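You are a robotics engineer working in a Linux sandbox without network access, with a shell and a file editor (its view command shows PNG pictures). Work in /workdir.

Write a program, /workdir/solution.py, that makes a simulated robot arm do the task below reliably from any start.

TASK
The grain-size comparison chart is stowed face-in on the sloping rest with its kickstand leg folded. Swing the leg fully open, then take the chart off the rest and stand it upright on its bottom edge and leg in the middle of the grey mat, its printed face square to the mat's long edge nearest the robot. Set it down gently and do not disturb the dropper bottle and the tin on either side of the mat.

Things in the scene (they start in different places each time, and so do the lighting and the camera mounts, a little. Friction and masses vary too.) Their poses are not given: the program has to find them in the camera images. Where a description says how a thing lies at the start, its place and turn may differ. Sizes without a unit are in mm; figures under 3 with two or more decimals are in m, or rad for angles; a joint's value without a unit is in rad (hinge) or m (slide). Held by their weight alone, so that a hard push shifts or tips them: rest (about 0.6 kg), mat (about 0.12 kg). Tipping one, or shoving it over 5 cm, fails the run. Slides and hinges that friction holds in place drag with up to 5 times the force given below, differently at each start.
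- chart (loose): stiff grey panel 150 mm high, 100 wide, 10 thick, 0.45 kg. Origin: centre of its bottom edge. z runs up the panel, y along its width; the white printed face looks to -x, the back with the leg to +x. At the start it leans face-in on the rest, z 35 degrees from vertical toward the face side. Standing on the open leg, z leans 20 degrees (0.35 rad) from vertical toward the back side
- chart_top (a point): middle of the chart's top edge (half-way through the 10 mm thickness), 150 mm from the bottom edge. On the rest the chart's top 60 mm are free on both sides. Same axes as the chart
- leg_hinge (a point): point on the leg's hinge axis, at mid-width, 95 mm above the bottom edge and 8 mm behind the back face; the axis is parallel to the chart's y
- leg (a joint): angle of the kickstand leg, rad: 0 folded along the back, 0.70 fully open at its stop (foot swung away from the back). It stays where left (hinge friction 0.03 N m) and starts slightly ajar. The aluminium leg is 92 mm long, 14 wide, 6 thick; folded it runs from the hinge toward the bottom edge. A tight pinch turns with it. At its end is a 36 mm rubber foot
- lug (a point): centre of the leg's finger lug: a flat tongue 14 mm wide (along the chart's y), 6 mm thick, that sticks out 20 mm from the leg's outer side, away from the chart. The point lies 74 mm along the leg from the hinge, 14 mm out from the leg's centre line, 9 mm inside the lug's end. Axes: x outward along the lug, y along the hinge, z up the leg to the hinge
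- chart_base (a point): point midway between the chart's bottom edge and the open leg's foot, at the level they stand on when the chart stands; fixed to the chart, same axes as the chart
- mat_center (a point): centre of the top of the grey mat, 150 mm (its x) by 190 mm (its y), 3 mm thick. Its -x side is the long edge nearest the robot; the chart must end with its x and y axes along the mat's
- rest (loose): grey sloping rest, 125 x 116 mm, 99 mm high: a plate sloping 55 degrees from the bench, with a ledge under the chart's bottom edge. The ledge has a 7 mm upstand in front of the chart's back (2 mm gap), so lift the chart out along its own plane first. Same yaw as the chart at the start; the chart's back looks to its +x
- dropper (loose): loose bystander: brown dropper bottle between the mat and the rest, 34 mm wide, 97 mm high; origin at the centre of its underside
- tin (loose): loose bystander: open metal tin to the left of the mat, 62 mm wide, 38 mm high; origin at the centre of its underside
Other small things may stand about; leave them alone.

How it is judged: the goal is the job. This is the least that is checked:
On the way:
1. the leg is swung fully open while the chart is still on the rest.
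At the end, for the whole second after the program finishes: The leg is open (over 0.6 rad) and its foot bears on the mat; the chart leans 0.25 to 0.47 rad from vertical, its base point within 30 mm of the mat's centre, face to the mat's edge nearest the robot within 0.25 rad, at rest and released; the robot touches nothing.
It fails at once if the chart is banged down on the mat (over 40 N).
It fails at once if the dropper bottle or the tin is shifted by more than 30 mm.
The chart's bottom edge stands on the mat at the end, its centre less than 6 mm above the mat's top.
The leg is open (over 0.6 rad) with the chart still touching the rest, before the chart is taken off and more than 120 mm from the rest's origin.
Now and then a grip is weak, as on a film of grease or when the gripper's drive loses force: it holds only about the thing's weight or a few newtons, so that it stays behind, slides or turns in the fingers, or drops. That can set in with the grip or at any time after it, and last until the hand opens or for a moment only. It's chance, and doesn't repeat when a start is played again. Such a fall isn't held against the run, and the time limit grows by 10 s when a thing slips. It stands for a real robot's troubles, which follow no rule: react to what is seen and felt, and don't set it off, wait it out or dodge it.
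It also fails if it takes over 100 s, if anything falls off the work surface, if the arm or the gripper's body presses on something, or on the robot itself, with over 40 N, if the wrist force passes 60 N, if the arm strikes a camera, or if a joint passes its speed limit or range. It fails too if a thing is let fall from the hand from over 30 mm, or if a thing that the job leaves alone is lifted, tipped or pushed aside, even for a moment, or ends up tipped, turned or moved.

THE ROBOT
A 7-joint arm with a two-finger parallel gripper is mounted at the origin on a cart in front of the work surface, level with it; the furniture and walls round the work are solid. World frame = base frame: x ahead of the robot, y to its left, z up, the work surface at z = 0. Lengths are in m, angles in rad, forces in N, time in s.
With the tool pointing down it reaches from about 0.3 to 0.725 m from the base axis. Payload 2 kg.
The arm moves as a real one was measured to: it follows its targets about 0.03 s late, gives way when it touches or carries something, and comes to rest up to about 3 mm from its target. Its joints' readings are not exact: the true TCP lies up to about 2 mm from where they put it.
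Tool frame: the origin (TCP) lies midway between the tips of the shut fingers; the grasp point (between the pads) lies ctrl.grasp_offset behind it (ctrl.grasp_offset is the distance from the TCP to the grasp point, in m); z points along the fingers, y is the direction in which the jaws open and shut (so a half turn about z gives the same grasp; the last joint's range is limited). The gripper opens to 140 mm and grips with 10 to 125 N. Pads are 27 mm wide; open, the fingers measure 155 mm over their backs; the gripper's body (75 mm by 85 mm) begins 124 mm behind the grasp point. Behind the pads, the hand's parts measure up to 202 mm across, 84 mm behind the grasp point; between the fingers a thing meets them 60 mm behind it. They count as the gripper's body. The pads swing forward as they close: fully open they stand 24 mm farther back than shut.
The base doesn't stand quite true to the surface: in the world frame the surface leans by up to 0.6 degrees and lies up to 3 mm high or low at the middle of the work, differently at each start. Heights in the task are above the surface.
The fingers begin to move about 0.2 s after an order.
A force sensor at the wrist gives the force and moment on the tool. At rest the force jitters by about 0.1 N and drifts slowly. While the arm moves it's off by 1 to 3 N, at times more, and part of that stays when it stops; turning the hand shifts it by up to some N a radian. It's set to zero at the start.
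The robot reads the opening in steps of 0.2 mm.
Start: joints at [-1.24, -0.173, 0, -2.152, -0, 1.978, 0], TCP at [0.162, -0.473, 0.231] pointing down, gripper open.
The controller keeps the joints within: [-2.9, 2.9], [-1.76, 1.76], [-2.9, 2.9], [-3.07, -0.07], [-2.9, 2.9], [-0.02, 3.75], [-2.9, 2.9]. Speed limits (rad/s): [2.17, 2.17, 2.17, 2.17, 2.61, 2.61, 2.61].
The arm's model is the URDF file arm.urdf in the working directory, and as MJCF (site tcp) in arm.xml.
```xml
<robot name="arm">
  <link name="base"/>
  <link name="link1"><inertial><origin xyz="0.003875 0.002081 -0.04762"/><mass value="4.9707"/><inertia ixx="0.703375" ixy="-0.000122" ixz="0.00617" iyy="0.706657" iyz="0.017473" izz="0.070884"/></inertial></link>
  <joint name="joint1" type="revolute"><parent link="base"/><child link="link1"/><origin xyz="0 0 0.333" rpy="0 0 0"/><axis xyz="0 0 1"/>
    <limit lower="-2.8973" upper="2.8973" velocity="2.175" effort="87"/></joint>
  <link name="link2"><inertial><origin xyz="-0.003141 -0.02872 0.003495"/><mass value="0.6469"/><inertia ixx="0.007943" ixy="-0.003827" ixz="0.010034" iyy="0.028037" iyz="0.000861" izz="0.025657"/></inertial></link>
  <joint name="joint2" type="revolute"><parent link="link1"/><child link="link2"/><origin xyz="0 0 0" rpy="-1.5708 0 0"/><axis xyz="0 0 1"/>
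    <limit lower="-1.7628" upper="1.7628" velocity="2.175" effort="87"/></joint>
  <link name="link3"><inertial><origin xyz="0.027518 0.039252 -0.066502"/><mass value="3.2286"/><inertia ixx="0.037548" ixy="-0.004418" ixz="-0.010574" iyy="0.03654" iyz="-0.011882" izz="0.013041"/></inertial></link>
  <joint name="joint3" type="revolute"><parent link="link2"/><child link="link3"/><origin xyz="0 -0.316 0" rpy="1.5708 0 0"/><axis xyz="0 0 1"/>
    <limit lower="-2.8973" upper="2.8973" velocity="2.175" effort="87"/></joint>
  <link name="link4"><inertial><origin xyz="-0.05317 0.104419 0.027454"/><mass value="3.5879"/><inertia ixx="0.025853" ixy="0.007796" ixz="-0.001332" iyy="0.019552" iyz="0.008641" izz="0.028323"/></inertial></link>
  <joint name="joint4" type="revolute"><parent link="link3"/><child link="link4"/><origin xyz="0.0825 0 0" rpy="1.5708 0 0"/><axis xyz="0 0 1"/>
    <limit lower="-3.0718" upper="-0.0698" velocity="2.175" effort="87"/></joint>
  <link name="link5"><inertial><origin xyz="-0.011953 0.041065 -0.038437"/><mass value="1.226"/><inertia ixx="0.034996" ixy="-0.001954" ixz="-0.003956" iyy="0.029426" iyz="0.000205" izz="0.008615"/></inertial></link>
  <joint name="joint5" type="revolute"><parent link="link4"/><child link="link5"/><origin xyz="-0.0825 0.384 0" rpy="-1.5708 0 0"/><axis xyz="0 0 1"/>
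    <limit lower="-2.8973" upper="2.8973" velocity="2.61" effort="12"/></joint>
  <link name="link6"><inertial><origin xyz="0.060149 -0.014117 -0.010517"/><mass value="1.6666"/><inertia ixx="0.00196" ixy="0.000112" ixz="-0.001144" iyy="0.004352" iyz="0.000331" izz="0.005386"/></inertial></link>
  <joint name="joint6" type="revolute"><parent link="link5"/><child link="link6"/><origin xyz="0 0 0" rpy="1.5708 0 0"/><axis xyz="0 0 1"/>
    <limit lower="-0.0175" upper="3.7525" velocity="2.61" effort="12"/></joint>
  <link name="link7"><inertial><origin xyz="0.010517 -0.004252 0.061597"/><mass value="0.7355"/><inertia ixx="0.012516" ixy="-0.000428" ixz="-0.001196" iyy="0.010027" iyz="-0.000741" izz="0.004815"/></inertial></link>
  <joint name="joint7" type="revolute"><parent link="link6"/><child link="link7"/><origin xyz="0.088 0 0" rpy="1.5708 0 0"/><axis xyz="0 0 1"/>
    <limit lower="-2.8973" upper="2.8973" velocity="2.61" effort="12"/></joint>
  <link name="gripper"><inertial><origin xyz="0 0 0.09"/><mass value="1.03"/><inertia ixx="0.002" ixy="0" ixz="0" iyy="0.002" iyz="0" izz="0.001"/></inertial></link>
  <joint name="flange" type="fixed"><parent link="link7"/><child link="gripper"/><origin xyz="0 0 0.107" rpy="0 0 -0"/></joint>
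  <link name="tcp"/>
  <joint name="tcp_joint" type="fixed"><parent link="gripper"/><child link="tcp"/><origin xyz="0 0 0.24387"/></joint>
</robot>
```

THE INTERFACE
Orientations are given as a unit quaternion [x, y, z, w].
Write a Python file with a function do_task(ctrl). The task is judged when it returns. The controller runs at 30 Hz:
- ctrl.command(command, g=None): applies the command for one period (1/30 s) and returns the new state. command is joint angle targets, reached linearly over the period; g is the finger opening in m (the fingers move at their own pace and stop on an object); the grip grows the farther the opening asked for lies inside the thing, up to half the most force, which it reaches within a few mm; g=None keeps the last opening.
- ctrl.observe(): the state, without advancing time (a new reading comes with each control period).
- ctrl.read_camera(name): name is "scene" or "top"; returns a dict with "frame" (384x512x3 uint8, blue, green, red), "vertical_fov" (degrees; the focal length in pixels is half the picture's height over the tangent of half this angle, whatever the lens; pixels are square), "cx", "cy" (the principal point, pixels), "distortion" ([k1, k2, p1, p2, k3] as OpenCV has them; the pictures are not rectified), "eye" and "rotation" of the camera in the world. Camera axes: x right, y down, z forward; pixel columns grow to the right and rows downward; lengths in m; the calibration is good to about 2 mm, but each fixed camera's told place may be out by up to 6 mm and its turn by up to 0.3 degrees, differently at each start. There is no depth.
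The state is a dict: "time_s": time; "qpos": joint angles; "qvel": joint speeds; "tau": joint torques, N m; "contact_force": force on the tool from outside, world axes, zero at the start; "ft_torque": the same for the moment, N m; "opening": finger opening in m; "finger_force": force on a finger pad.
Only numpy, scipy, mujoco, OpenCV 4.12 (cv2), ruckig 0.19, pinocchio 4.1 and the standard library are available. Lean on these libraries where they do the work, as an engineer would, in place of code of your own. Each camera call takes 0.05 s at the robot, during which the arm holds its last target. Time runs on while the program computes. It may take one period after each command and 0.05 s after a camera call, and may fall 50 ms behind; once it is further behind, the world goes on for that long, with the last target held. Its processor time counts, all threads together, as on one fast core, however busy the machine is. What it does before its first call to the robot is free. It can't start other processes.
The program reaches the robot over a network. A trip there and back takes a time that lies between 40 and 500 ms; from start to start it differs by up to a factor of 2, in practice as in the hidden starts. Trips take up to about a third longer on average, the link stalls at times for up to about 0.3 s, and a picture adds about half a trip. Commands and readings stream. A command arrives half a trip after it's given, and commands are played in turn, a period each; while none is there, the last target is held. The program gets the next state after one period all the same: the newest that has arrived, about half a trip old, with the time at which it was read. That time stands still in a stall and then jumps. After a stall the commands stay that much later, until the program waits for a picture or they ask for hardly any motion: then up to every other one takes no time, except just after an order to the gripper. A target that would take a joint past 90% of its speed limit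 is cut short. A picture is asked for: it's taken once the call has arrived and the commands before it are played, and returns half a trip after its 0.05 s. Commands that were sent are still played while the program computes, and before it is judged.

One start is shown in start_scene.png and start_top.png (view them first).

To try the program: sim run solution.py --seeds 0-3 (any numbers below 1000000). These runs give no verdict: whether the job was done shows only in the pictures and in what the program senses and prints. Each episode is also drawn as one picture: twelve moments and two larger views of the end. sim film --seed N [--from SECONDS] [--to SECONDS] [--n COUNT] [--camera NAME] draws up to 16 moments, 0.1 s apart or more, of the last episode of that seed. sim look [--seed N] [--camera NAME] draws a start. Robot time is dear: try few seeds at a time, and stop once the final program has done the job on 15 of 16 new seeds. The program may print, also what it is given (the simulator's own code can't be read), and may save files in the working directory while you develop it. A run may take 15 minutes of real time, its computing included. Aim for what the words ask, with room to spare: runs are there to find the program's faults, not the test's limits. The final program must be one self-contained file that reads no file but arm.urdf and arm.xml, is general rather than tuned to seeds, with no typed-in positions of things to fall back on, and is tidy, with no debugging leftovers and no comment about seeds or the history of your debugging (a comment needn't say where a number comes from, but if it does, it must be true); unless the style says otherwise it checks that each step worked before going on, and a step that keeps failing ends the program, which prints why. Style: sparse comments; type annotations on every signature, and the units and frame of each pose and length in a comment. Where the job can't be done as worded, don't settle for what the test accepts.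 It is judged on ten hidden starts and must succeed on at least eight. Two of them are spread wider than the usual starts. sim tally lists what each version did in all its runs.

```bash
cd /workdir; ls -la; cat arm.xml; sim --help; nproc
```

View /workdir/start_scene.png

View /workdir/start_top.png

```text
total 556
drwxr-xr-x  3 agent agent   4096 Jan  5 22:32 .
drwxr-xr-x 23 root  root    4096 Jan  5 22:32 ..
-rw-r--r--  1 agent agent   3564 Jan  1  1970 arm.urdf
-rw-r--r--  1 agent agent   2535 Jan  1  1970 arm.xml
drwxr-xr-x  2 agent agent   4096 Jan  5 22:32 pics
-rw-r--r--  1 agent agent 302242 Jan  1  1970 start_scene.png
-rw-r--r--  1 agent agent 245523 Jan  1  1970 start_top.png
<mujoco model="arm">
  <compiler angle="radian" eulerseq="XYZ"/>
  <worldbody>
    <body name="link1" pos="0 0 0.333" euler="0 0 0">
      <joint name="joint1" axis="0 0 1" range="-2.8973 2.8973" armature="0.123"/>
      <inertial pos="0.003875 0.002081 -0.04762" mass="4.9707" fullinertia="0.703375 0.706657 0.070884 -0.000122 0.00617 0.017473"/>
      <body name="link2" pos="0 0 0" euler="-1.5708 0 0">
        <joint name="joint2" axis="0 0 1" range="-1.7628 1.7628" armature="0.0255"/>
        <inertial pos="-0.003141 -0.02872 0.003495" mass="0.6469" fullinertia="0.007943 0.028037 0.025657 -0.003827 0.010034 0.000861"/>
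        <body name="link3" pos="0 -0.316 0" euler="1.5708 0 0">
          <joint name="joint3" axis="0 0 1" range="-2.8973 2.8973" armature="0.111"/>
          <inertial pos="0.027518 0.039252 -0.066502" mass="3.2286" fullinertia="0.037548 0.03654 0.013041 -0.004418 -0.010574 -0.011882"/>
          <body name="link4" pos="0.0825 0 0" euler="1.5708 0 0">
            <joint name="joint4" axis="0 0 1" range="-3.0718 -0.0698" armature="0.152"/>
            <inertial pos="-0.05317 0.104419 0.027454" mass="3.5879" fullinertia="0.025853 0.019552 0.028323 0.007796 -0.001332 0.008641"/>
            <body name="link5" pos="-0.0825 0.384 0" euler="-1.5708 0 0">
              <joint name="joint5" axis="0 0 1" range="-2.8973 2.8973" armature="0.0913"/>
              <inertial pos="-0.011953 0.041065 -0.038437" mass="1.226" fullinertia="0.034996 0.029426 0.008615 -0.001954 -0.003956 0.000205"/>
              <body name="link6" pos="0 0 0" euler="1.5708 0 0">
                <joint name="joint6" axis="0 0 1" range="-0.0175 3.7525" armature="0.111"/>
                <inertial pos="0.060149 -0.014117 -0.010517" mass="1.6666" fullinertia="0.00196 0.004352 0.005386 0.000112 -0.001144 0.000331"/>
                <body name="link7" pos="0.088 0 0" euler="1.5708 0 0">
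                  <joint name="joint7" axis="0 0 1" range="-2.8973 2.8973" armature="0.0353"/>
                  <inertial pos="0.010517 -0.004252 0.061597" mass="0.7355" fullinertia="0.012516 0.010027 0.004815 -0.000428 -0.001196 -0.000741"/>
                  <body name="gripper" pos="0 0 0.107" euler="0 0 -0">
                    <inertial pos="0 0 0.090" mass="1.03" diaginertia="0.002 0.002 0.001"/>
                    <site name="tcp" pos="0 0 0.24387"/>
                  </body>
                </body>
              </body>
            </body>
          </body>
        </body>
      </body>
    </body>
  </worldbody>
</mujoco>usage: sim [-h] {run,look,film,tally} ...

positional arguments:
  {run,look,film,tally}

options:
  -h, --help            show this help message and exit
4
```

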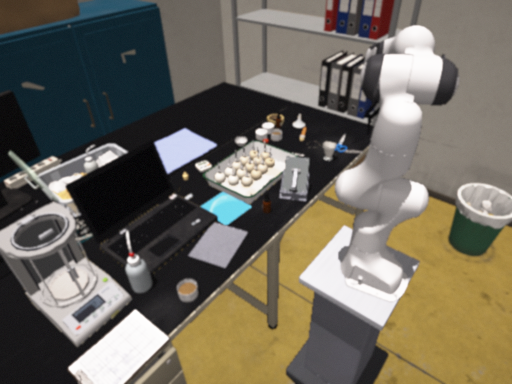

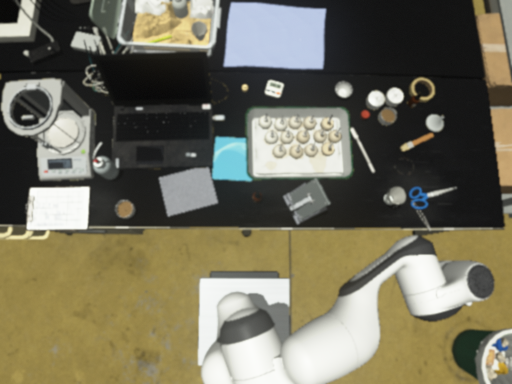

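```bash
cd /workdir; for c in run look film tally; do sim $c --help; done; ls pics; python3 -c "
import cv2
a=cv2.imread('start_top.png');b=cv2.imread('start_scene.png')
import numpy as np
A=cv2.resize(a[160:240,265:345],None,fx=10,fy=10,interpolation=cv2.INTER_CUBIC)
B=cv2.resize(b[135:215,255:335],None,fx=10,fy=10,interpolation=cv2.INTER_CUBIC)
cv2.imwrite('z.png',np.hstack([A,B]))"; python3 -c "import matplotlib"; python3 -V; pip list 2>/dev/null
```

View /workdir/z.png

```text
usage: sim run [-h] [--seeds SEEDS] [--film] program

positional arguments:
  program

options:
  -h, --help     show this help message and exit
  --seeds SEEDS
  --film
usage: sim look [-h] [--seed SEED] [--camera CAMERA]

options:
  -h, --help       show this help message and exit
  --seed SEED
  --camera CAMERA
usage: sim film [-h] [--seed SEED] [--from START] [--to STOP] [--n N]
                [--camera CAMERA]

options:
  -h, --help       show this help message and exit
  --seed SEED
  --from START
  --to STOP
  --n N
  --camera CAMERA
usage: sim tally [-h] [program]

positional arguments:
  program

options:
  -h, --help  show this help message and exit
Python 3.13.15
Traceback (most recent call last):
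  File "<string>", line 1, in <module>
    import matplotlib
ModuleNotFoundError: No module named 'matplotlib'
```

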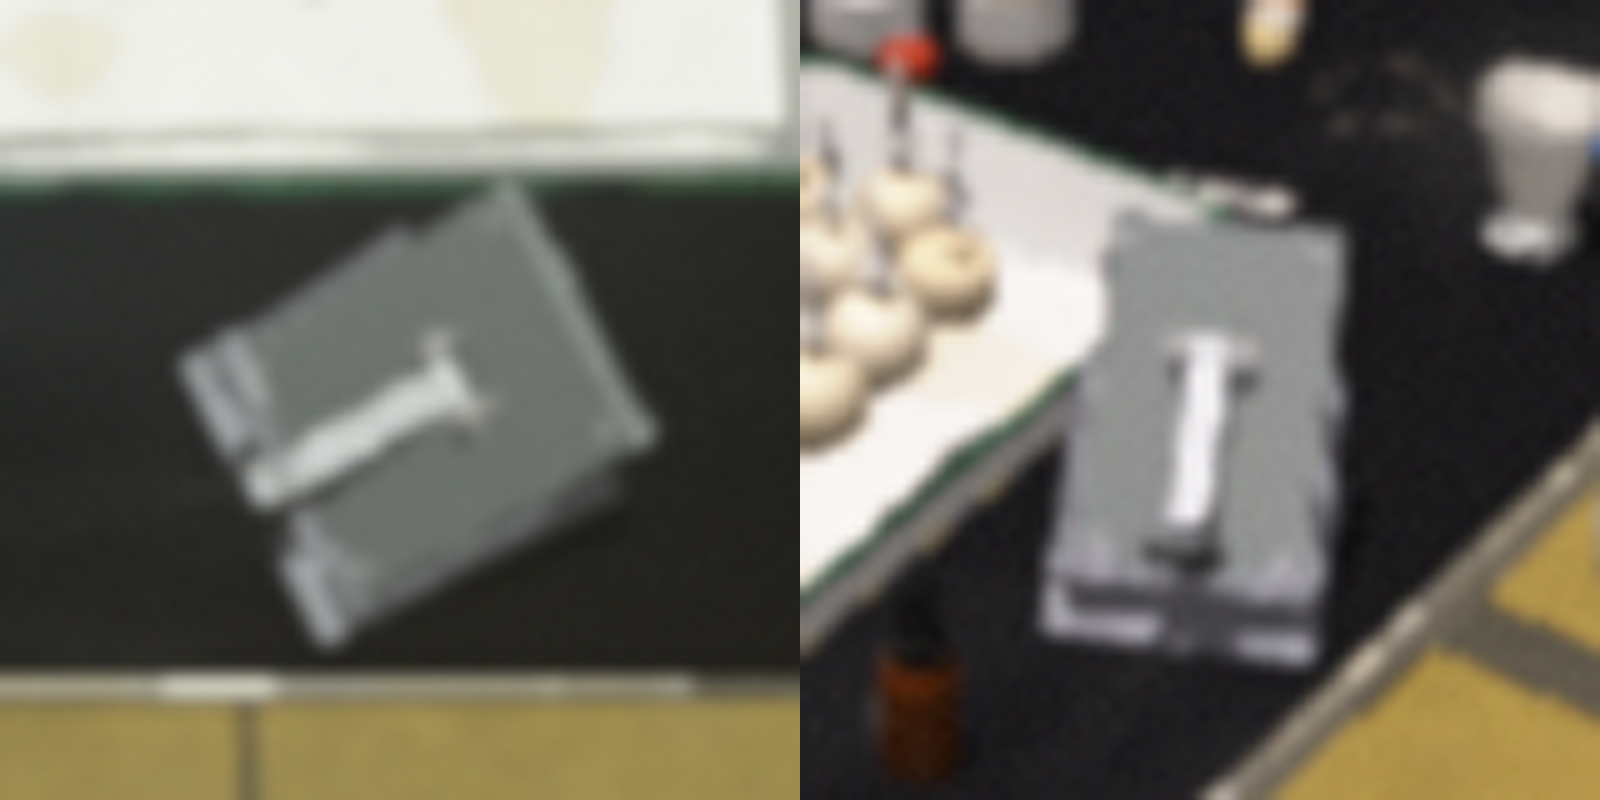

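```bash
cd /workdir; mkdir -p data; cat > cap.py <<'E'
import pickle, os, time
import numpy as np
def do_task(ctrl):
    s=ctrl.observe(); print(s, ctrl.grasp_offset, [a for a in dir(ctrl) if not a.startswith('_')])
    d={}
    for n in ('top','scene'):
        d[n]=[ctrl.read_camera(n) for _ in range(4)]
        print(n,{k:v for k,v in d[n][0].items() if k!='frame'}, ctrl.observe()['time_s'])
    pickle.dump(d,open('/workdir/data/c%d.pkl'%(time.time()*1000),'wb'))
E
time sim run cap.py --seeds 0-7; ls data pics; time sim look --seed 10; ls pics
```

```text
seed 0: ran (5.63 s)
  peaks (forces smoothed over 0.04 s; joint_speed as a share of its limit): {'wrist_N': 0.08, 'joint_speed': 0.0}
  printed:
    {'time_s': 0.0, 'qpos': array([-1.24002837e+00, -1.74153321e-01,  8.17617769e-05, -2.15387576e+00,
           -4.33711930e-05,  1.97767218e+00,  5.35585536e-05]), 'qvel': array([-0.0011538 , -0.00015762, -0.00111527, -0.00026414,  0.00030678,
            0.00202771,  0.00017413]), 'tau': array([ -0.07750364, -25.58077917,  -0.23859188,  24.82273878,
             0.64035731,   2.92510646,  -0.04821945]), 'contact_force': array([0., 0., 0.]), 'ft_torque': array([-0.00369827, -0.00239218, -0.00556279]), 'finger_force': 0.0, 'opening': 0.13995} 0.0188 ['MotionError', 'command', 'grasp_offset', 'observe', 'read_camera']
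    top {'vertical_fov': 52.53858662345352, 'cx': 252.9511853018683, 'cy': 190.79891715926067, 'distortion': array([-0.07622031,  0.        ,  0.        ,  0.        ,  0.        ]), 'eye': array([ 0.18837777, -0.00530333,  1.40287101]), 'rotation': array([-0.70172367,  0.70531582, -0.06966067,  0.07253182])} 1.9833
    scene {'vertical_fov': 56.10778207519168, 'cx': 258.52497647931045, 'cy': 189.34952020841516, 'distortion': array([-0.0307516,  0.       ,  0.       ,  0.       ,  0.       ]), 'eye': array([-0.24487654,  0.83900104,  0.94880607]), 'rotation': array([-0.27350532,  0.85430444, -0.41666236,  0.14748301])} 4.175
seed 1: ran (6.14 s)
  peaks (forces smoothed over 0.04 s; joint_speed as a share of its limit): {'wrist_N': 0.05, 'joint_speed': 0.0}
  printed:
    {'time_s': 0.0, 'qpos': array([-1.23999360e+00, -1.74120049e-01,  2.17208331e-05, -2.15391077e+00,
           -2.86781210e-05,  1.97776452e+00, -1.44188307e-05]), 'qvel': array([-0.00099391, -0.00013431,  0.00110954,  0.00117654,  0.00063109,
            0.00123007,  0.00048509]), 'tau': array([  0.1807915 , -25.64782135,   0.07431073,  24.83727708,
             0.6716736 ,   2.92772616,  -0.05040303]), 'contact_force': array([0., 0., 0.]), 'ft_torque': array([ 0.00548942, -0.01255953,  0.00371587]), 'finger_force': 0.0, 'opening': 0.13995} 0.0188 ['MotionError', 'command', 'grasp_offset', 'observe', 'read_camera']
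    top {'vertical_fov': 52.53858662345352, 'cx': 252.9511853018683, 'cy': 190.79891715926067, 'distortion': array([-0.07622031,  0.        ,  0.        ,  0.        ,  0.        ]), 'eye': array([ 0.19947464, -0.00742115,  1.39750187]), 'rotation': array([-0.69798484,  0.71112224, -0.06165149,  0.05763174])} 2.3083
    scene {'vertical_fov': 56.10778207519168, 'cx': 258.52497647931045, 'cy': 189.34952020841516, 'distortion': array([-0.0307516,  0.       ,  0.       ,  0.       ,  0.       ]), 'eye': array([-0.22103299,  0.86317141,  0.94880818]), 'rotation': array([-0.29682578,  0.84662966, -0.41726641,  0.14491867])} 4.675
seed 2: ran (5.22 s)
  peaks (forces smoothed over 0.04 s; joint_speed as a share of its limit): {'wrist_N': 0.05, 'joint_speed': 0.0}
  printed:
    {'time_s': 0.0, 'qpos': array([-1.23994779e+00, -1.74120940e-01,  6.17194858e-05, -2.15387921e+00,
           -7.25820611e-05,  1.97779045e+00,  8.63881559e-06]), 'qvel': array([ 0.00071756,  0.00023934,  0.00061368, -0.00054299,  0.00077027,
            0.00033997,  0.00016929]), 'tau': array([ -0.13906401, -25.55851478,  -0.33715971,  24.825744  ,
             0.6455114 ,   2.92843031,  -0.07570075]), 'contact_force': array([0., 0., 0.]), 'ft_torque': array([ 0.00138249,  0.00721254, -0.00392822]), 'finger_force': 0.0, 'opening': 0.13995} 0.0188 ['MotionError', 'command', 'grasp_offset', 'observe', 'read_camera']
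    top {'vertical_fov': 52.53858662345352, 'cx': 252.9511853018683, 'cy': 190.79891715926067, 'distortion': array([-0.07622031,  0.        ,  0.        ,  0.        ,  0.        ]), 'eye': array([ 0.17167758, -0.02558991,  1.42335621]), 'rotation': array([-0.69282973,  0.71425295, -0.06553062,  0.07440047])} 1.8917
    scene {'vertical_fov': 56.10778207519168, 'cx': 258.52497647931045, 'cy': 189.34952020841516, 'distortion': array([-0.0307516,  0.       ,  0.       ,  0.       ,  0.       ]), 'eye': array([-0.25138181,  0.83736448,  0.95395954]), 'rotation': array([-0.2922865 ,  0.84888523, -0.41561628,  0.14568997])} 3.775
seed 3: ran (4.27 s)
  peaks (forces smoothed over 0.04 s; joint_speed as a share of its limit): {'wrist_N': 0.05, 'joint_speed': 0.0}
  printed:
    {'time_s': 0.0, 'qpos': array([-1.23998076e+00, -1.74124384e-01,  4.26404824e-05, -2.15388310e+00,
            8.53835520e-06,  1.97774483e+00,  1.93916680e-05]), 'qvel': array([ 0.00020538,  0.00013151, -0.0003468 , -0.00105028, -0.00039978,
            0.00027078,  0.00017825]), 'tau': array([ -0.27550644, -25.73741667,  -0.51882858,  24.76778705,
             0.63689954,   2.9282234 ,  -0.04118051]), 'contact_force': array([0., 0., 0.]), 'ft_torque': array([-0.00365345, -0.00507895, -0.0077666 ]), 'finger_force': 0.0, 'opening': 0.13995} 0.0188 ['MotionError', 'command', 'grasp_offset', 'observe', 'read_camera']
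    top {'vertical_fov': 52.53858662345352, 'cx': 252.9511853018683, 'cy': 190.79891715926067, 'distortion': array([-0.07622031,  0.        ,  0.        ,  0.        ,  0.        ]), 'eye': array([ 0.17536729, -0.02021602,  1.4144416 ]), 'rotation': array([-0.69918073,  0.70834407, -0.0660721 ,  0.07091879])} 1.35
    scene {'vertical_fov': 56.10778207519168, 'cx': 258.52497647931045, 'cy': 189.34952020841516, 'distortion': array([-0.0307516,  0.       ,  0.       ,  0.       ,  0.       ]), 'eye': array([-0.24958774,  0.85290812,  0.94742982]), 'rotation': array([-0.30124722,  0.84277821, -0.42173059,  0.14532144])} 2.825
seed 4: ran (6.04 s)
  peaks (forces smoothed over 0.04 s; joint_speed as a share of its limit): {'wrist_N': 0.12, 'joint_speed': 0.0}
  printed:
    {'time_s': 0.0, 'qpos': array([-1.23998565e+00, -1.74117733e-01,  3.37069768e-05, -2.15385557e+00,
           -2.22320301e-05,  1.97774437e+00, -5.52148832e-05]), 'qvel': array([-0.00032279, -0.00023843, -0.00085411,  0.00021704,  0.00031919,
            0.00012466, -0.00011953]), 'tau': array([ 1.40333492e-01, -2.57496753e+01, -1.52054624e-02,  2.48010274e+01,
            6.40862853e-01,  2.94911625e+00, -8.42903664e-02]), 'contact_force': array([0., 0., 0.]), 'ft_torque': array([ 0.01442581, -0.01036122,  0.01549167]), 'finger_force': 0.0, 'opening': 0.13995} 0.0188 ['MotionError', 'command', 'grasp_offset', 'observe', 'read_camera']
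    top {'vertical_fov': 52.53858662345352, 'cx': 252.9511853018683, 'cy': 190.79891715926067, 'distortion': array([-0.07622031,  0.        ,  0.        ,  0.        ,  0.        ]), 'eye': array([ 0.19828988, -0.00751985,  1.39660938]), 'rotation': array([-0.67698978,  0.7293437 , -0.07108729,  0.06847777])} 2.1
    scene {'vertical_fov': 56.10778207519168, 'cx': 258.52497647931045, 'cy': 189.34952020841516, 'distortion': array([-0.0307516,  0.       ,  0.       ,  0.       ,  0.       ]), 'eye': array([-0.22796983,  0.86816338,  0.97093417]), 'rotation': array([-0.29512255,  0.84821228, -0.4176287 ,  0.13793069])} 4.5417
seed 5: ran (4.61 s)
  peaks (forces smoothed over 0.04 s; joint_speed as a share of its limit): {'wrist_N': 0.07, 'joint_speed': 0.0}
  printed:
    {'time_s': 0.0, 'qpos': array([-1.23997844e+00, -1.74158133e-01,  3.99471038e-05, -2.15393549e+00,
           -2.08052242e-05,  1.97769875e+00, -6.55795160e-05]), 'qvel': array([-6.11845670e-04, -9.98117590e-04,  2.85794291e-04, -8.35443805e-05,
            3.80551571e-04, -9.00786234e-04, -9.00755430e-04]), 'tau': array([ -0.08687777, -25.52094414,  -0.27050903,  24.80116144,
             0.63019026,   2.92712905,  -0.03727867]), 'contact_force': array([0., 0., 0.]), 'ft_torque': array([-0.00121915,  0.00326327,  0.00523106]), 'finger_force': 0.0, 'opening': 0.13995} 0.0188 ['MotionError', 'command', 'grasp_offset', 'observe', 'read_camera']
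    top {'vertical_fov': 52.53858662345352, 'cx': 252.9511853018683, 'cy': 190.79891715926067, 'distortion': array([-0.07622031,  0.        ,  0.        ,  0.        ,  0.        ]), 'eye': array([ 0.16478561, -0.02201188,  1.4213773 ]), 'rotation': array([-0.68959358,  0.71667789, -0.07068899,  0.07639742])} 1.575
    scene {'vertical_fov': 56.10778207519168, 'cx': 258.52497647931045, 'cy': 189.34952020841516, 'distortion': array([-0.0307516,  0.       ,  0.       ,  0.       ,  0.       ]), 'eye': array([-0.2379639 ,  0.86380096,  0.94935321]), 'rotation': array([-0.29020786,  0.84347716, -0.42467861,  0.15483463])} 3.1917
seed 6: ran (4.35 s)
  peaks (forces smoothed over 0.04 s; joint_speed as a share of its limit): {'wrist_N': 0.08, 'joint_speed': 0.0}
  printed:
    {'time_s': 0.0, 'qpos': array([-1.24003127e+00, -1.74161362e-01,  2.34712120e-05, -2.15389791e+00,
           -7.84700275e-05,  1.97778571e+00, -6.03179844e-06]), 'qvel': array([ 5.75863253e-05, -4.75177121e-04, -5.47593329e-04, -2.55160043e-05,
           -2.41885216e-04,  8.60877685e-04,  1.66926698e-04]), 'tau': array([ 1.59354366e-01, -2.55966615e+01,  5.92491371e-03,  2.48202773e+01,
            6.25800012e-01,  2.93699127e+00, -6.83374400e-02]), 'contact_force': array([0., 0., 0.]), 'ft_torque': array([0.00634654, 0.00230958, 0.00294357]), 'finger_force': 0.0, 'opening': 0.13995} 0.0188 ['MotionError', 'command', 'grasp_offset', 'observe', 'read_camera']
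    top {'vertical_fov': 52.53858662345352, 'cx': 252.9511853018683, 'cy': 190.79891715926067, 'distortion': array([-0.07622031,  0.        ,  0.        ,  0.        ,  0.        ]), 'eye': array([ 0.18246002, -0.03099723,  1.42735744]), 'rotation': array([ 0.71221719, -0.69581083,  0.06393503, -0.06712877])} 1.45
    scene {'vertical_fov': 56.10778207519168, 'cx': 258.52497647931045, 'cy': 189.34952020841516, 'distortion': array([-0.0307516,  0.       ,  0.       ,  0.       ,  0.       ]), 'eye': array([-0.22038845,  0.87045186,  0.97526808]), 'rotation': array([-0.2814414 ,  0.85100477, -0.41844819,  0.14656988])} 2.9333
seed 7: ran (4.87 s)
  peaks (forces smoothed over 0.04 s; joint_speed as a share of its limit): {'wrist_N': 0.06, 'joint_speed': 0.0}
  printed:
    {'time_s': 0.0, 'qpos': array([-1.24001881e+00, -1.74119538e-01,  4.26033681e-05, -2.15394857e+00,
           -2.91569515e-05,  1.97770992e+00, -7.91885669e-06]), 'qvel': array([ 3.93638302e-05, -4.33147185e-04,  7.53751362e-04, -5.12402387e-04,
            8.54147274e-05,  9.25726287e-04, -2.85815245e-04]), 'tau': array([ -0.16909184, -25.57108553,  -0.45214656,  24.85508371,
             0.62817573,   2.8991091 ,  -0.04485888]), 'contact_force': array([0., 0., 0.]), 'ft_torque': array([-0.00774706,  0.00518809,  0.01405487]), 'finger_force': 0.0, 'opening': 0.13995} 0.0188 ['MotionError', 'command', 'grasp_offset', 'observe', 'read_camera']
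    top {'vertical_fov': 52.53858662345352, 'cx': 252.9511853018683, 'cy': 190.79891715926067, 'distortion': array([-0.07622031,  0.        ,  0.        ,  0.        ,  0.        ]), 'eye': array([ 0.18270581, -0.01056798,  1.39260616]), 'rotation': array([-0.69893348,  0.70881312, -0.07338456,  0.06075079])} 1.6583
    scene {'vertical_fov': 56.10778207519168, 'cx': 258.52497647931045, 'cy': 189.34952020841516, 'distortion': array([-0.0307516,  0.       ,  0.       ,  0.       ,  0.       ]), 'eye': array([-0.26337984,  0.84329562,  0.94331472]), 'rotation': array([-0.28769906,  0.84281068, -0.42690843,  0.15699873])} 3.4417
8 run
data:
c1799188433016.pkl
c1799188433887.pkl
c1799188434096.pkl
c1799188434444.pkl
c1799188452378.pkl
c1799188452920.pkl
c1799188453069.pkl
c1799188455800.pkl

pics:
picture: /workdir/pics/look_1.png
look_1.png

real	0m39.158s
user	0m0.025s
sys	0m0.007s

real	0m3.313s
user	0m0.038s
sys	0m0.000s
```

```bash
cd /workdir; cat > v.py <<'E'
import pickle,glob,cv2,numpy as np
D=[pickle.load(open(f,'rb')) for f in sorted(glob.glob('data/c*.pkl'))]
ex=[0.18837,0.19947,0.17167,0.17536,0.19828,0.16478,0.18246,0.18270]
for d in D:
    i=np.argmin([abs(d['top'][0]['eye'][0]-e) for e in ex]); pickle.dump(d,open(f'data/s{i}.pkl','wb'))
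D=[pickle.load(open(f'data/s{i}.pkl','rb')) for i in range(8)]
def m(d,n): return np.mean([x['frame'] for x in d[n]],0).astype(np.uint8)
T=[cv2.resize(m(d,'top')[130:250,100:380],None,fx=3.5,fy=3.5,interpolation=cv2.INTER_CUBIC) for d in D]
cv2.imwrite('z.png',np.vstack([np.hstack(T[i:i+2]) for i in range(0,8,2)]))
T=[cv2.resize(m(d,'scene')[120:320,150:350],None,fx=2.5,fy=2.5,interpolation=cv2.INTER_CUBIC) for d in D]
cv2.imwrite('z2.png',np.vstack([np.hstack(T[i:i+4]) for i in range(0,8,4)]))
print(np.std(D[0]['top'][0]['frame'].astype(float)-D[0]['top'][1]['frame']))
print(cv2.imread('pics/look_1.png').shape)
E
python3 v.py; rm data/c*
```

View /workdir/z.png

View /workdir/z2.png

View /workdir/pics/look_1.png

```text
0.8978928122441812
(384, 512, 3)
```

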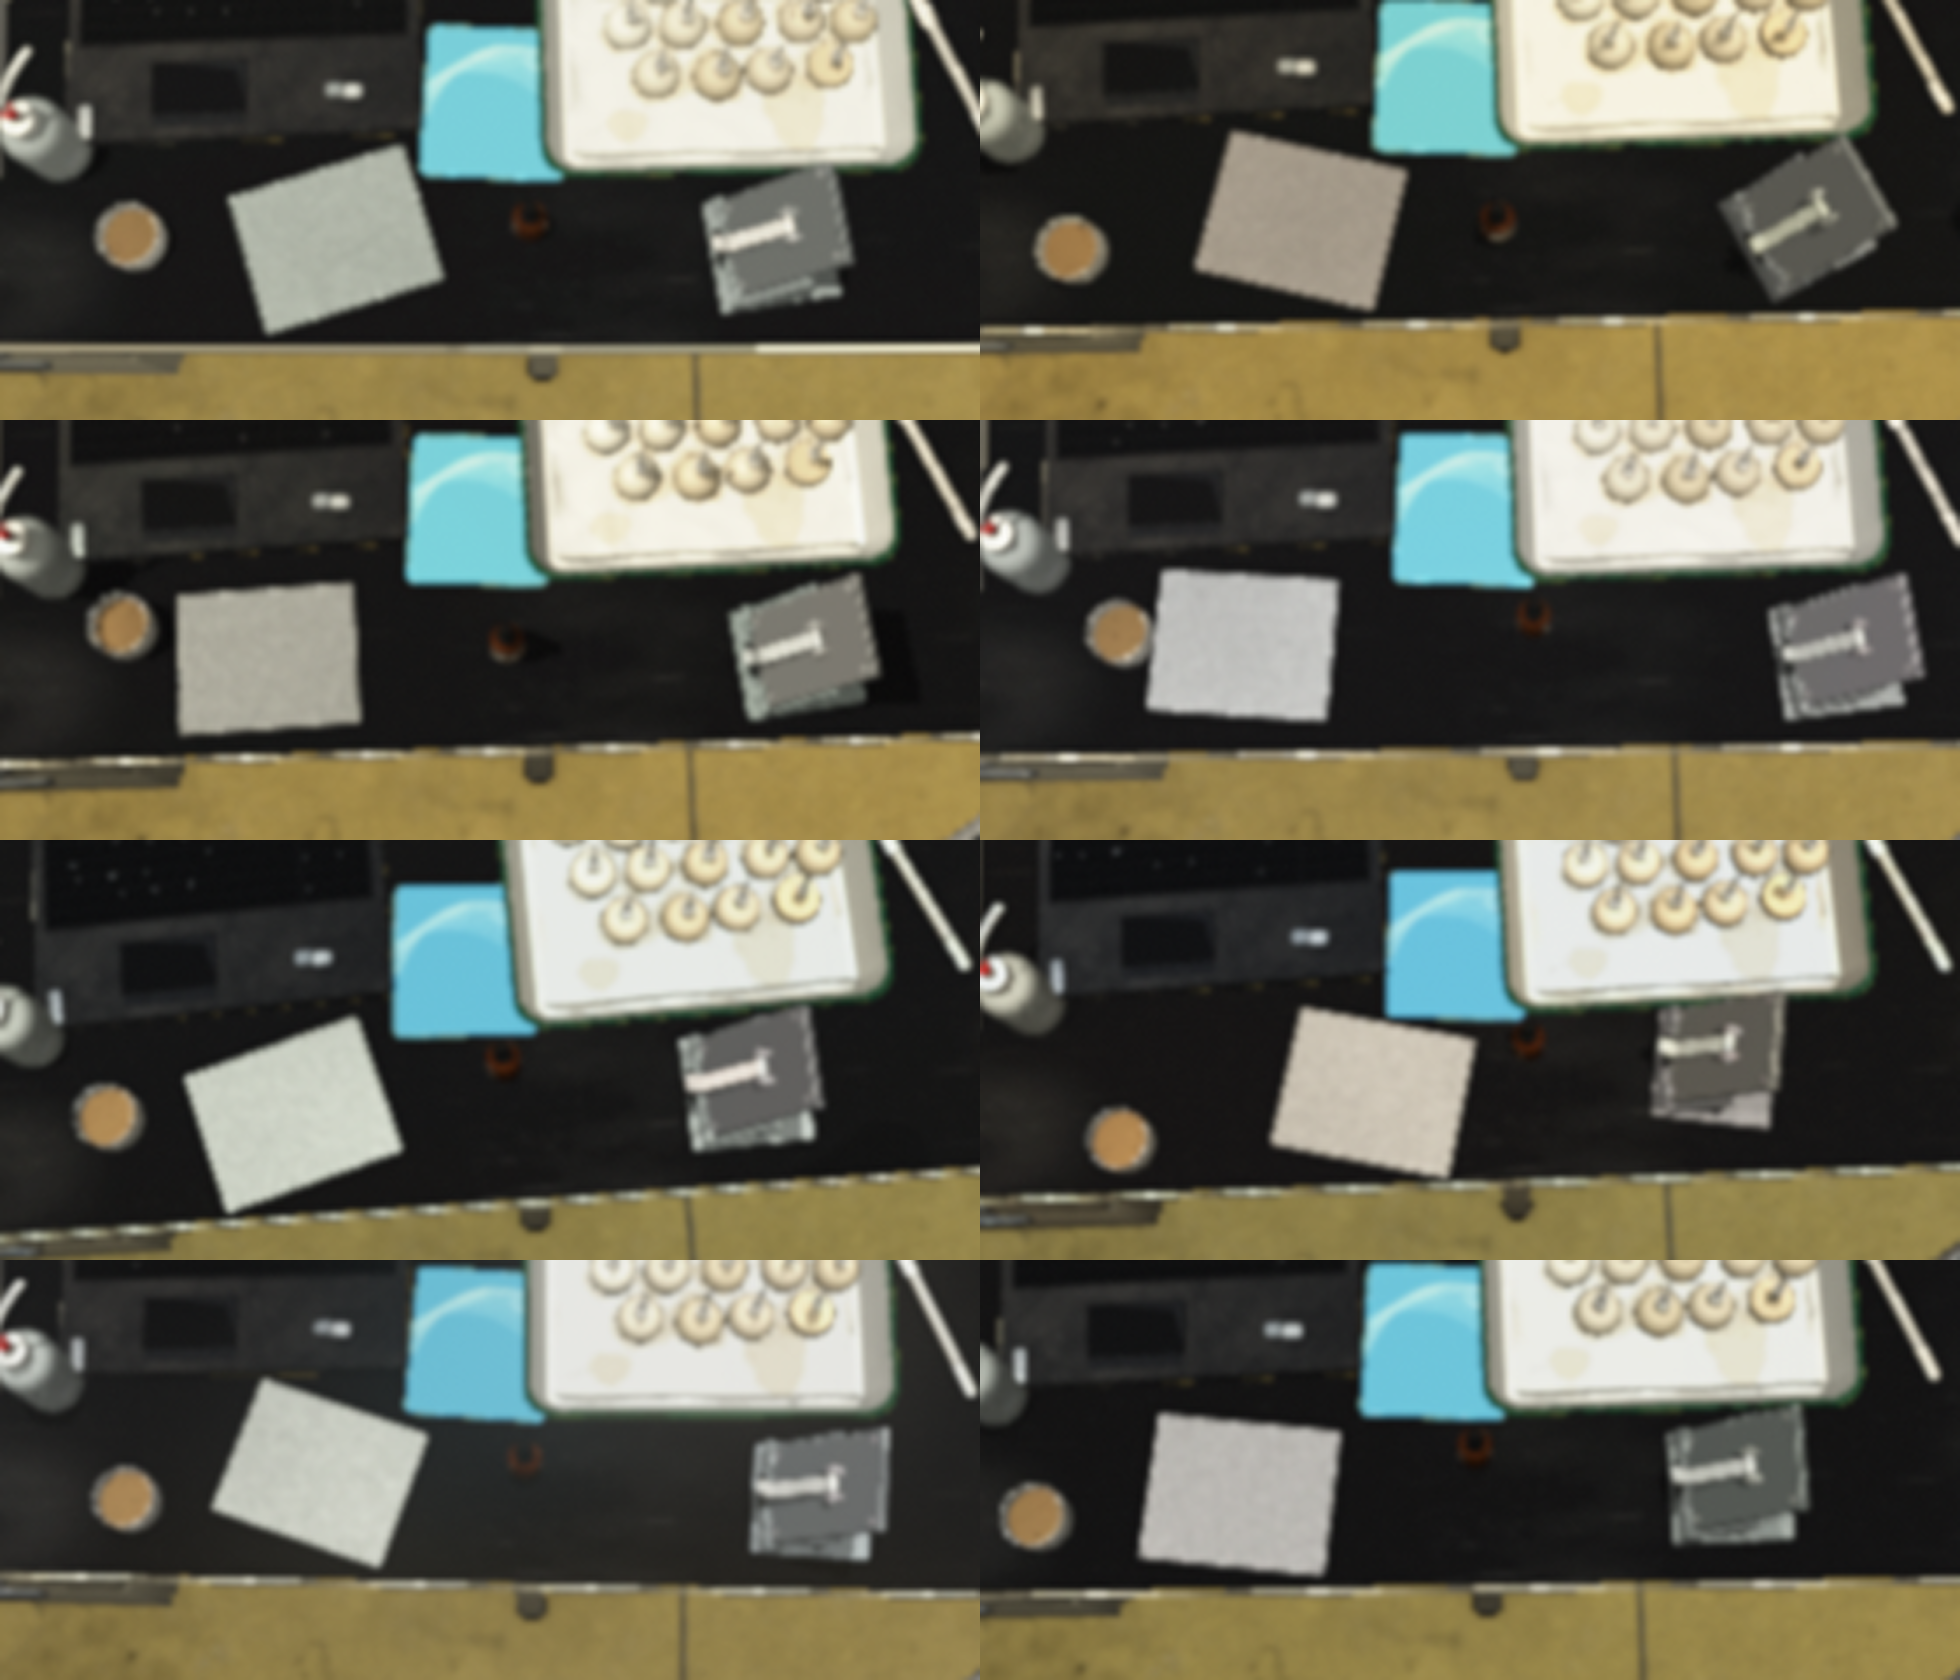

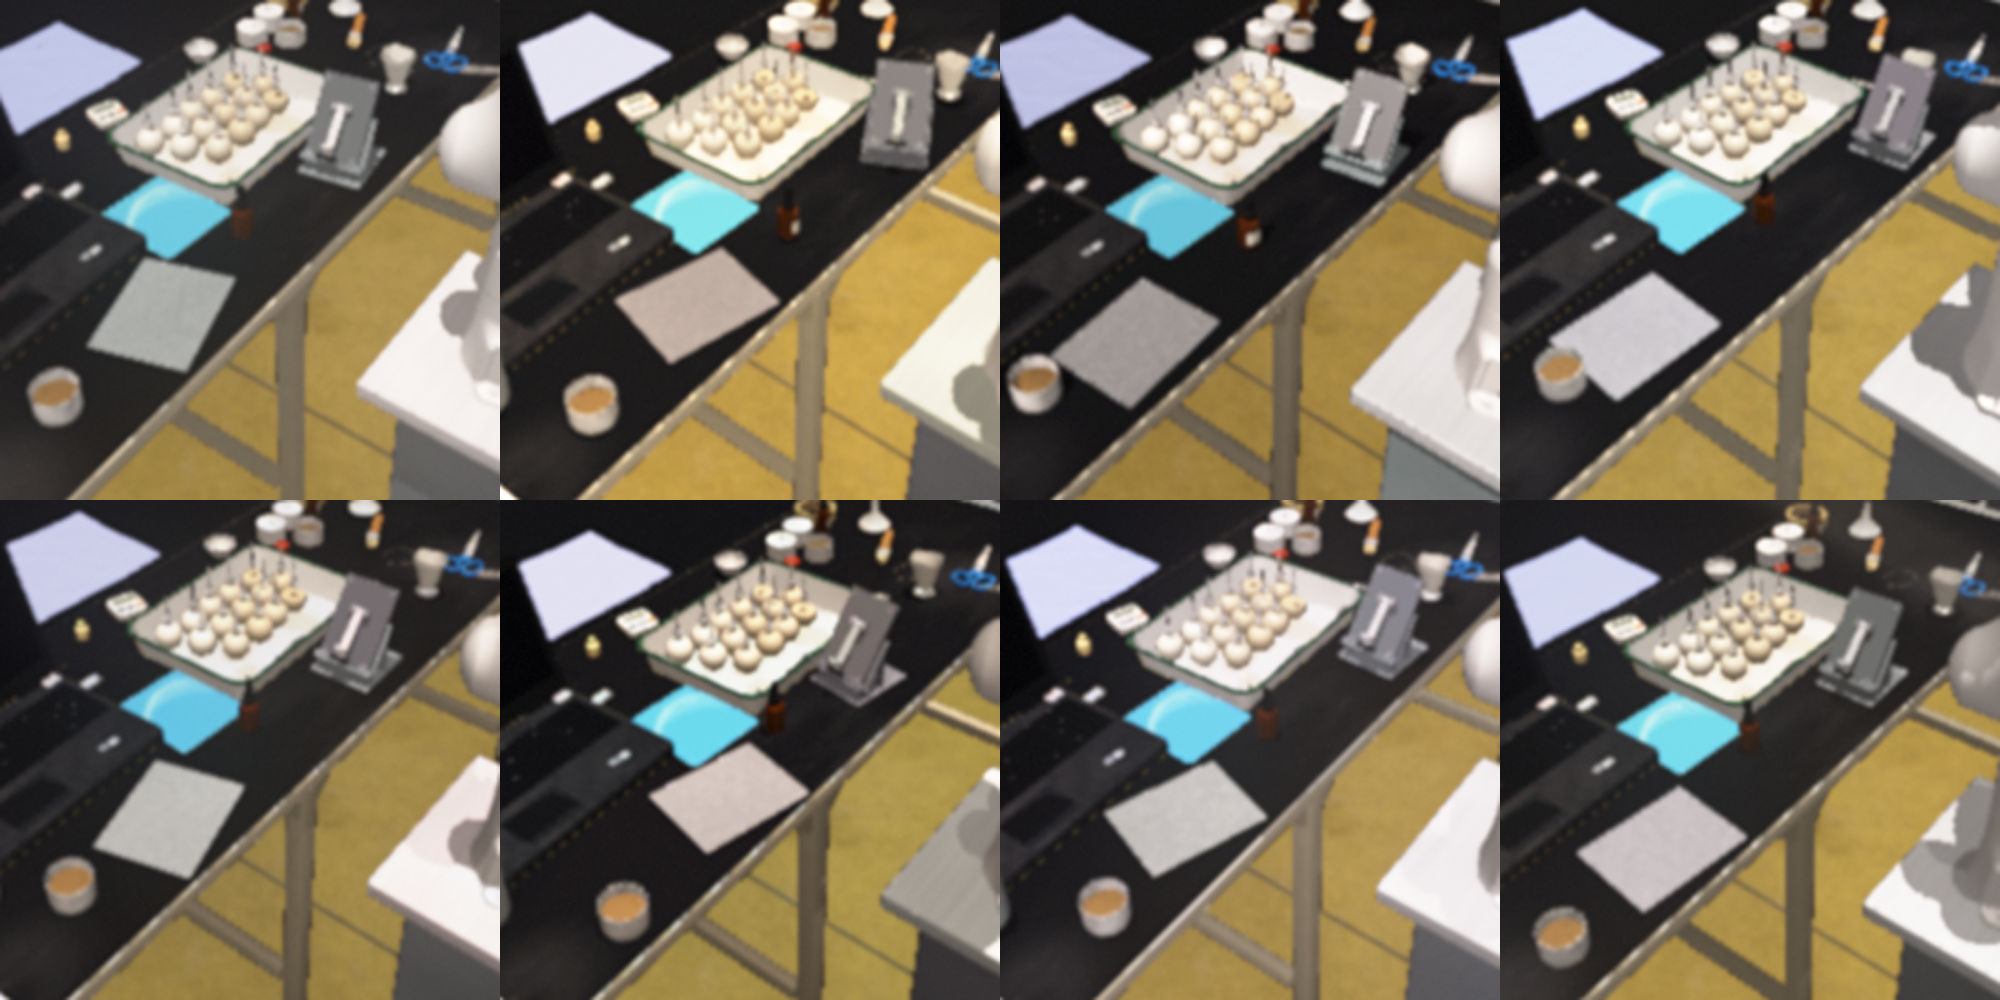

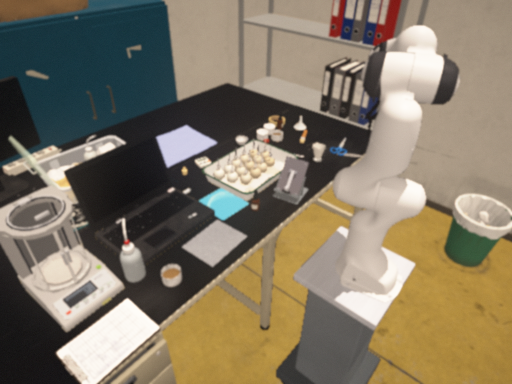

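```bash
cd /workdir; sim film --seed 5 --n 2; sim look --seed 5 --camera foo; cat > v.py <<'E'
import pickle,glob,cv2,numpy as np
D=[pickle.load(open(f'data/s{i}.pkl','rb')) for i in range(8)]
def m(d,n): return np.mean([x['frame'] for x in d[n]],0).astype(np.uint8)
c=[(287,172),(310,166),(296,171),(307,165),(292,173),(293,178),(305,169),(295,179)]
T=[cv2.resize(m(d,'scene')[y-28:y+28,x-25:x+25],None,fx=10,fy=10,interpolation=cv2.INTER_LANCZOS4) for d,(x,y) in zip(D,c)]
cv2.imwrite('z2.png',np.vstack([np.hstack(T[i:i+4]) for i in range(0,8,4)]))
E
python3 v.py; ls pics
```

View /workdir/z2.png

```text
picture: /workdir/pics/part_0_5.png
look_1.png
part_0_5.png
refused: cameras: scene, top
```

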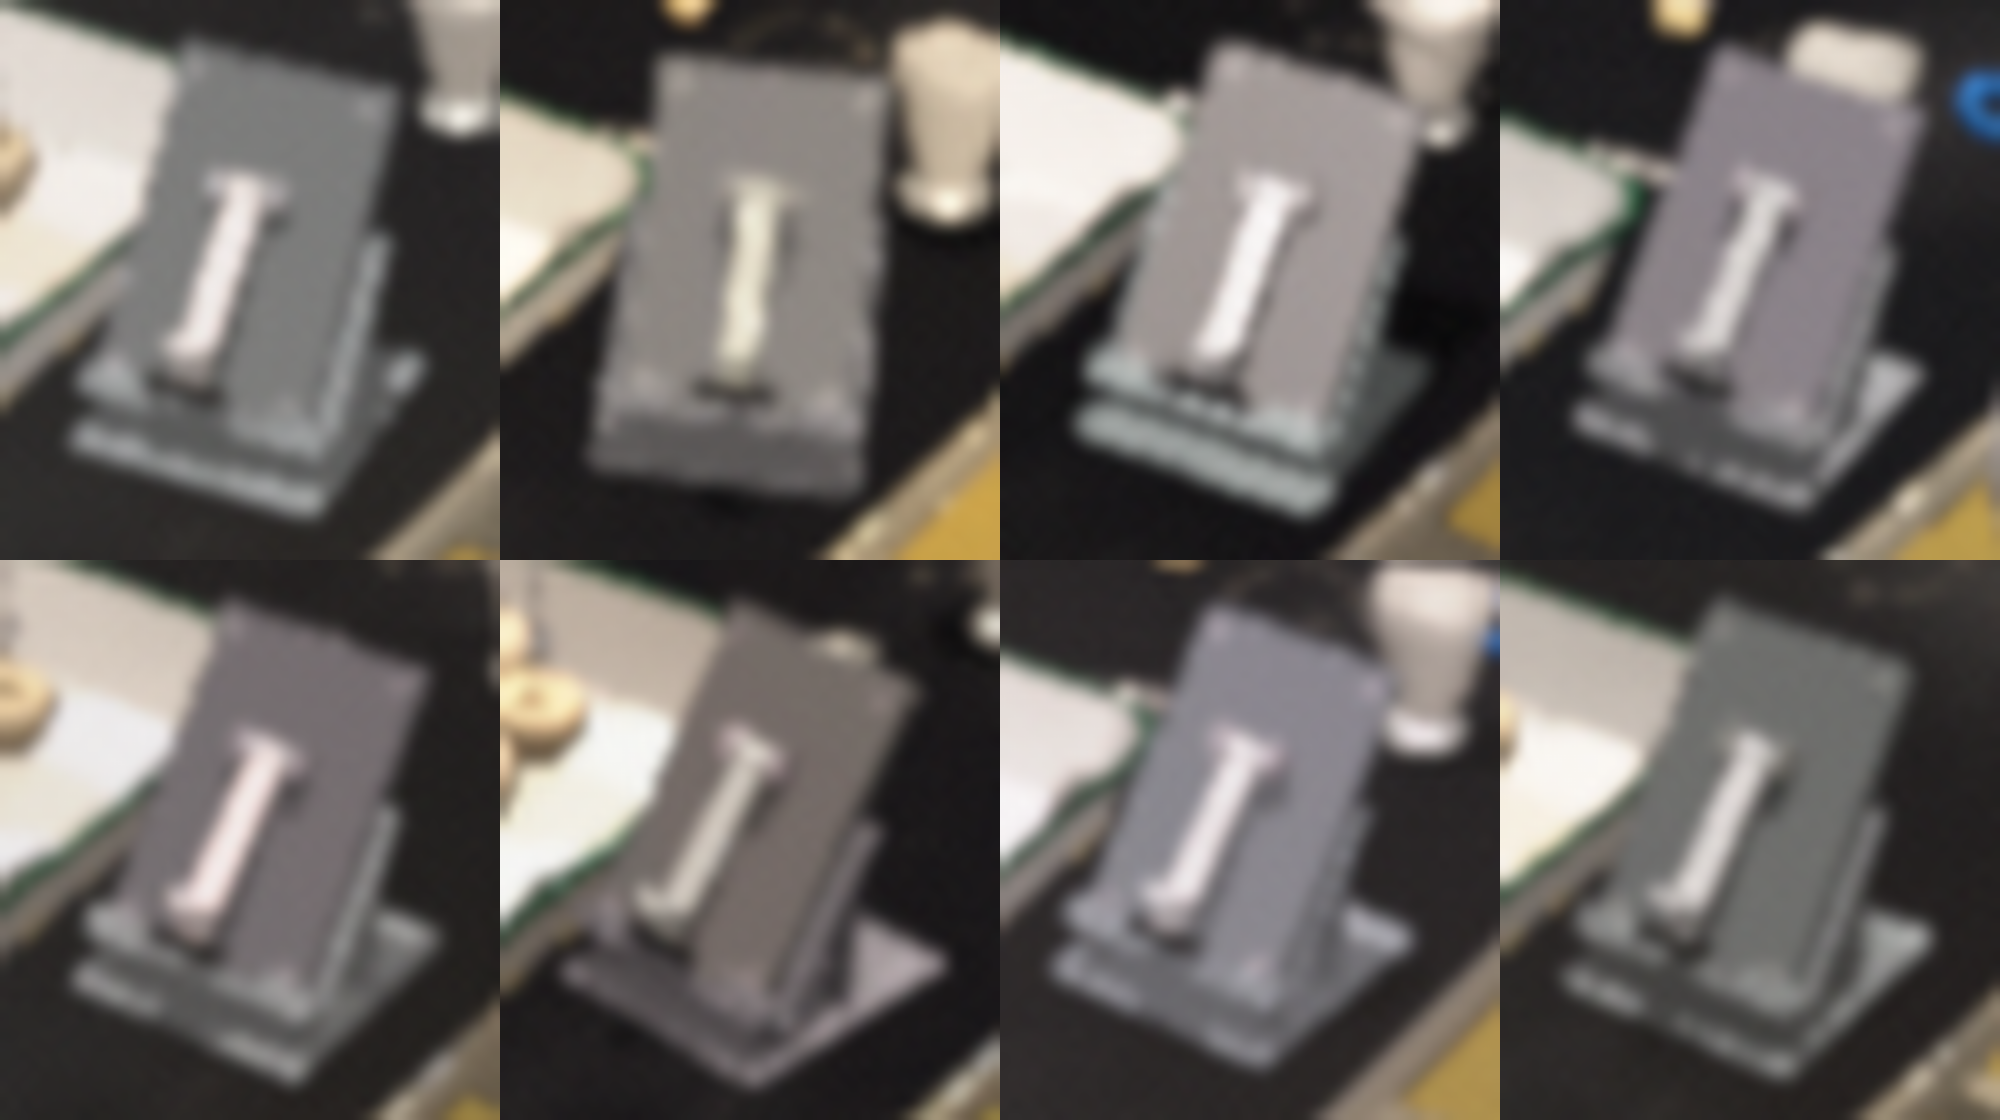

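View /workdir/pics/part_0_5.png

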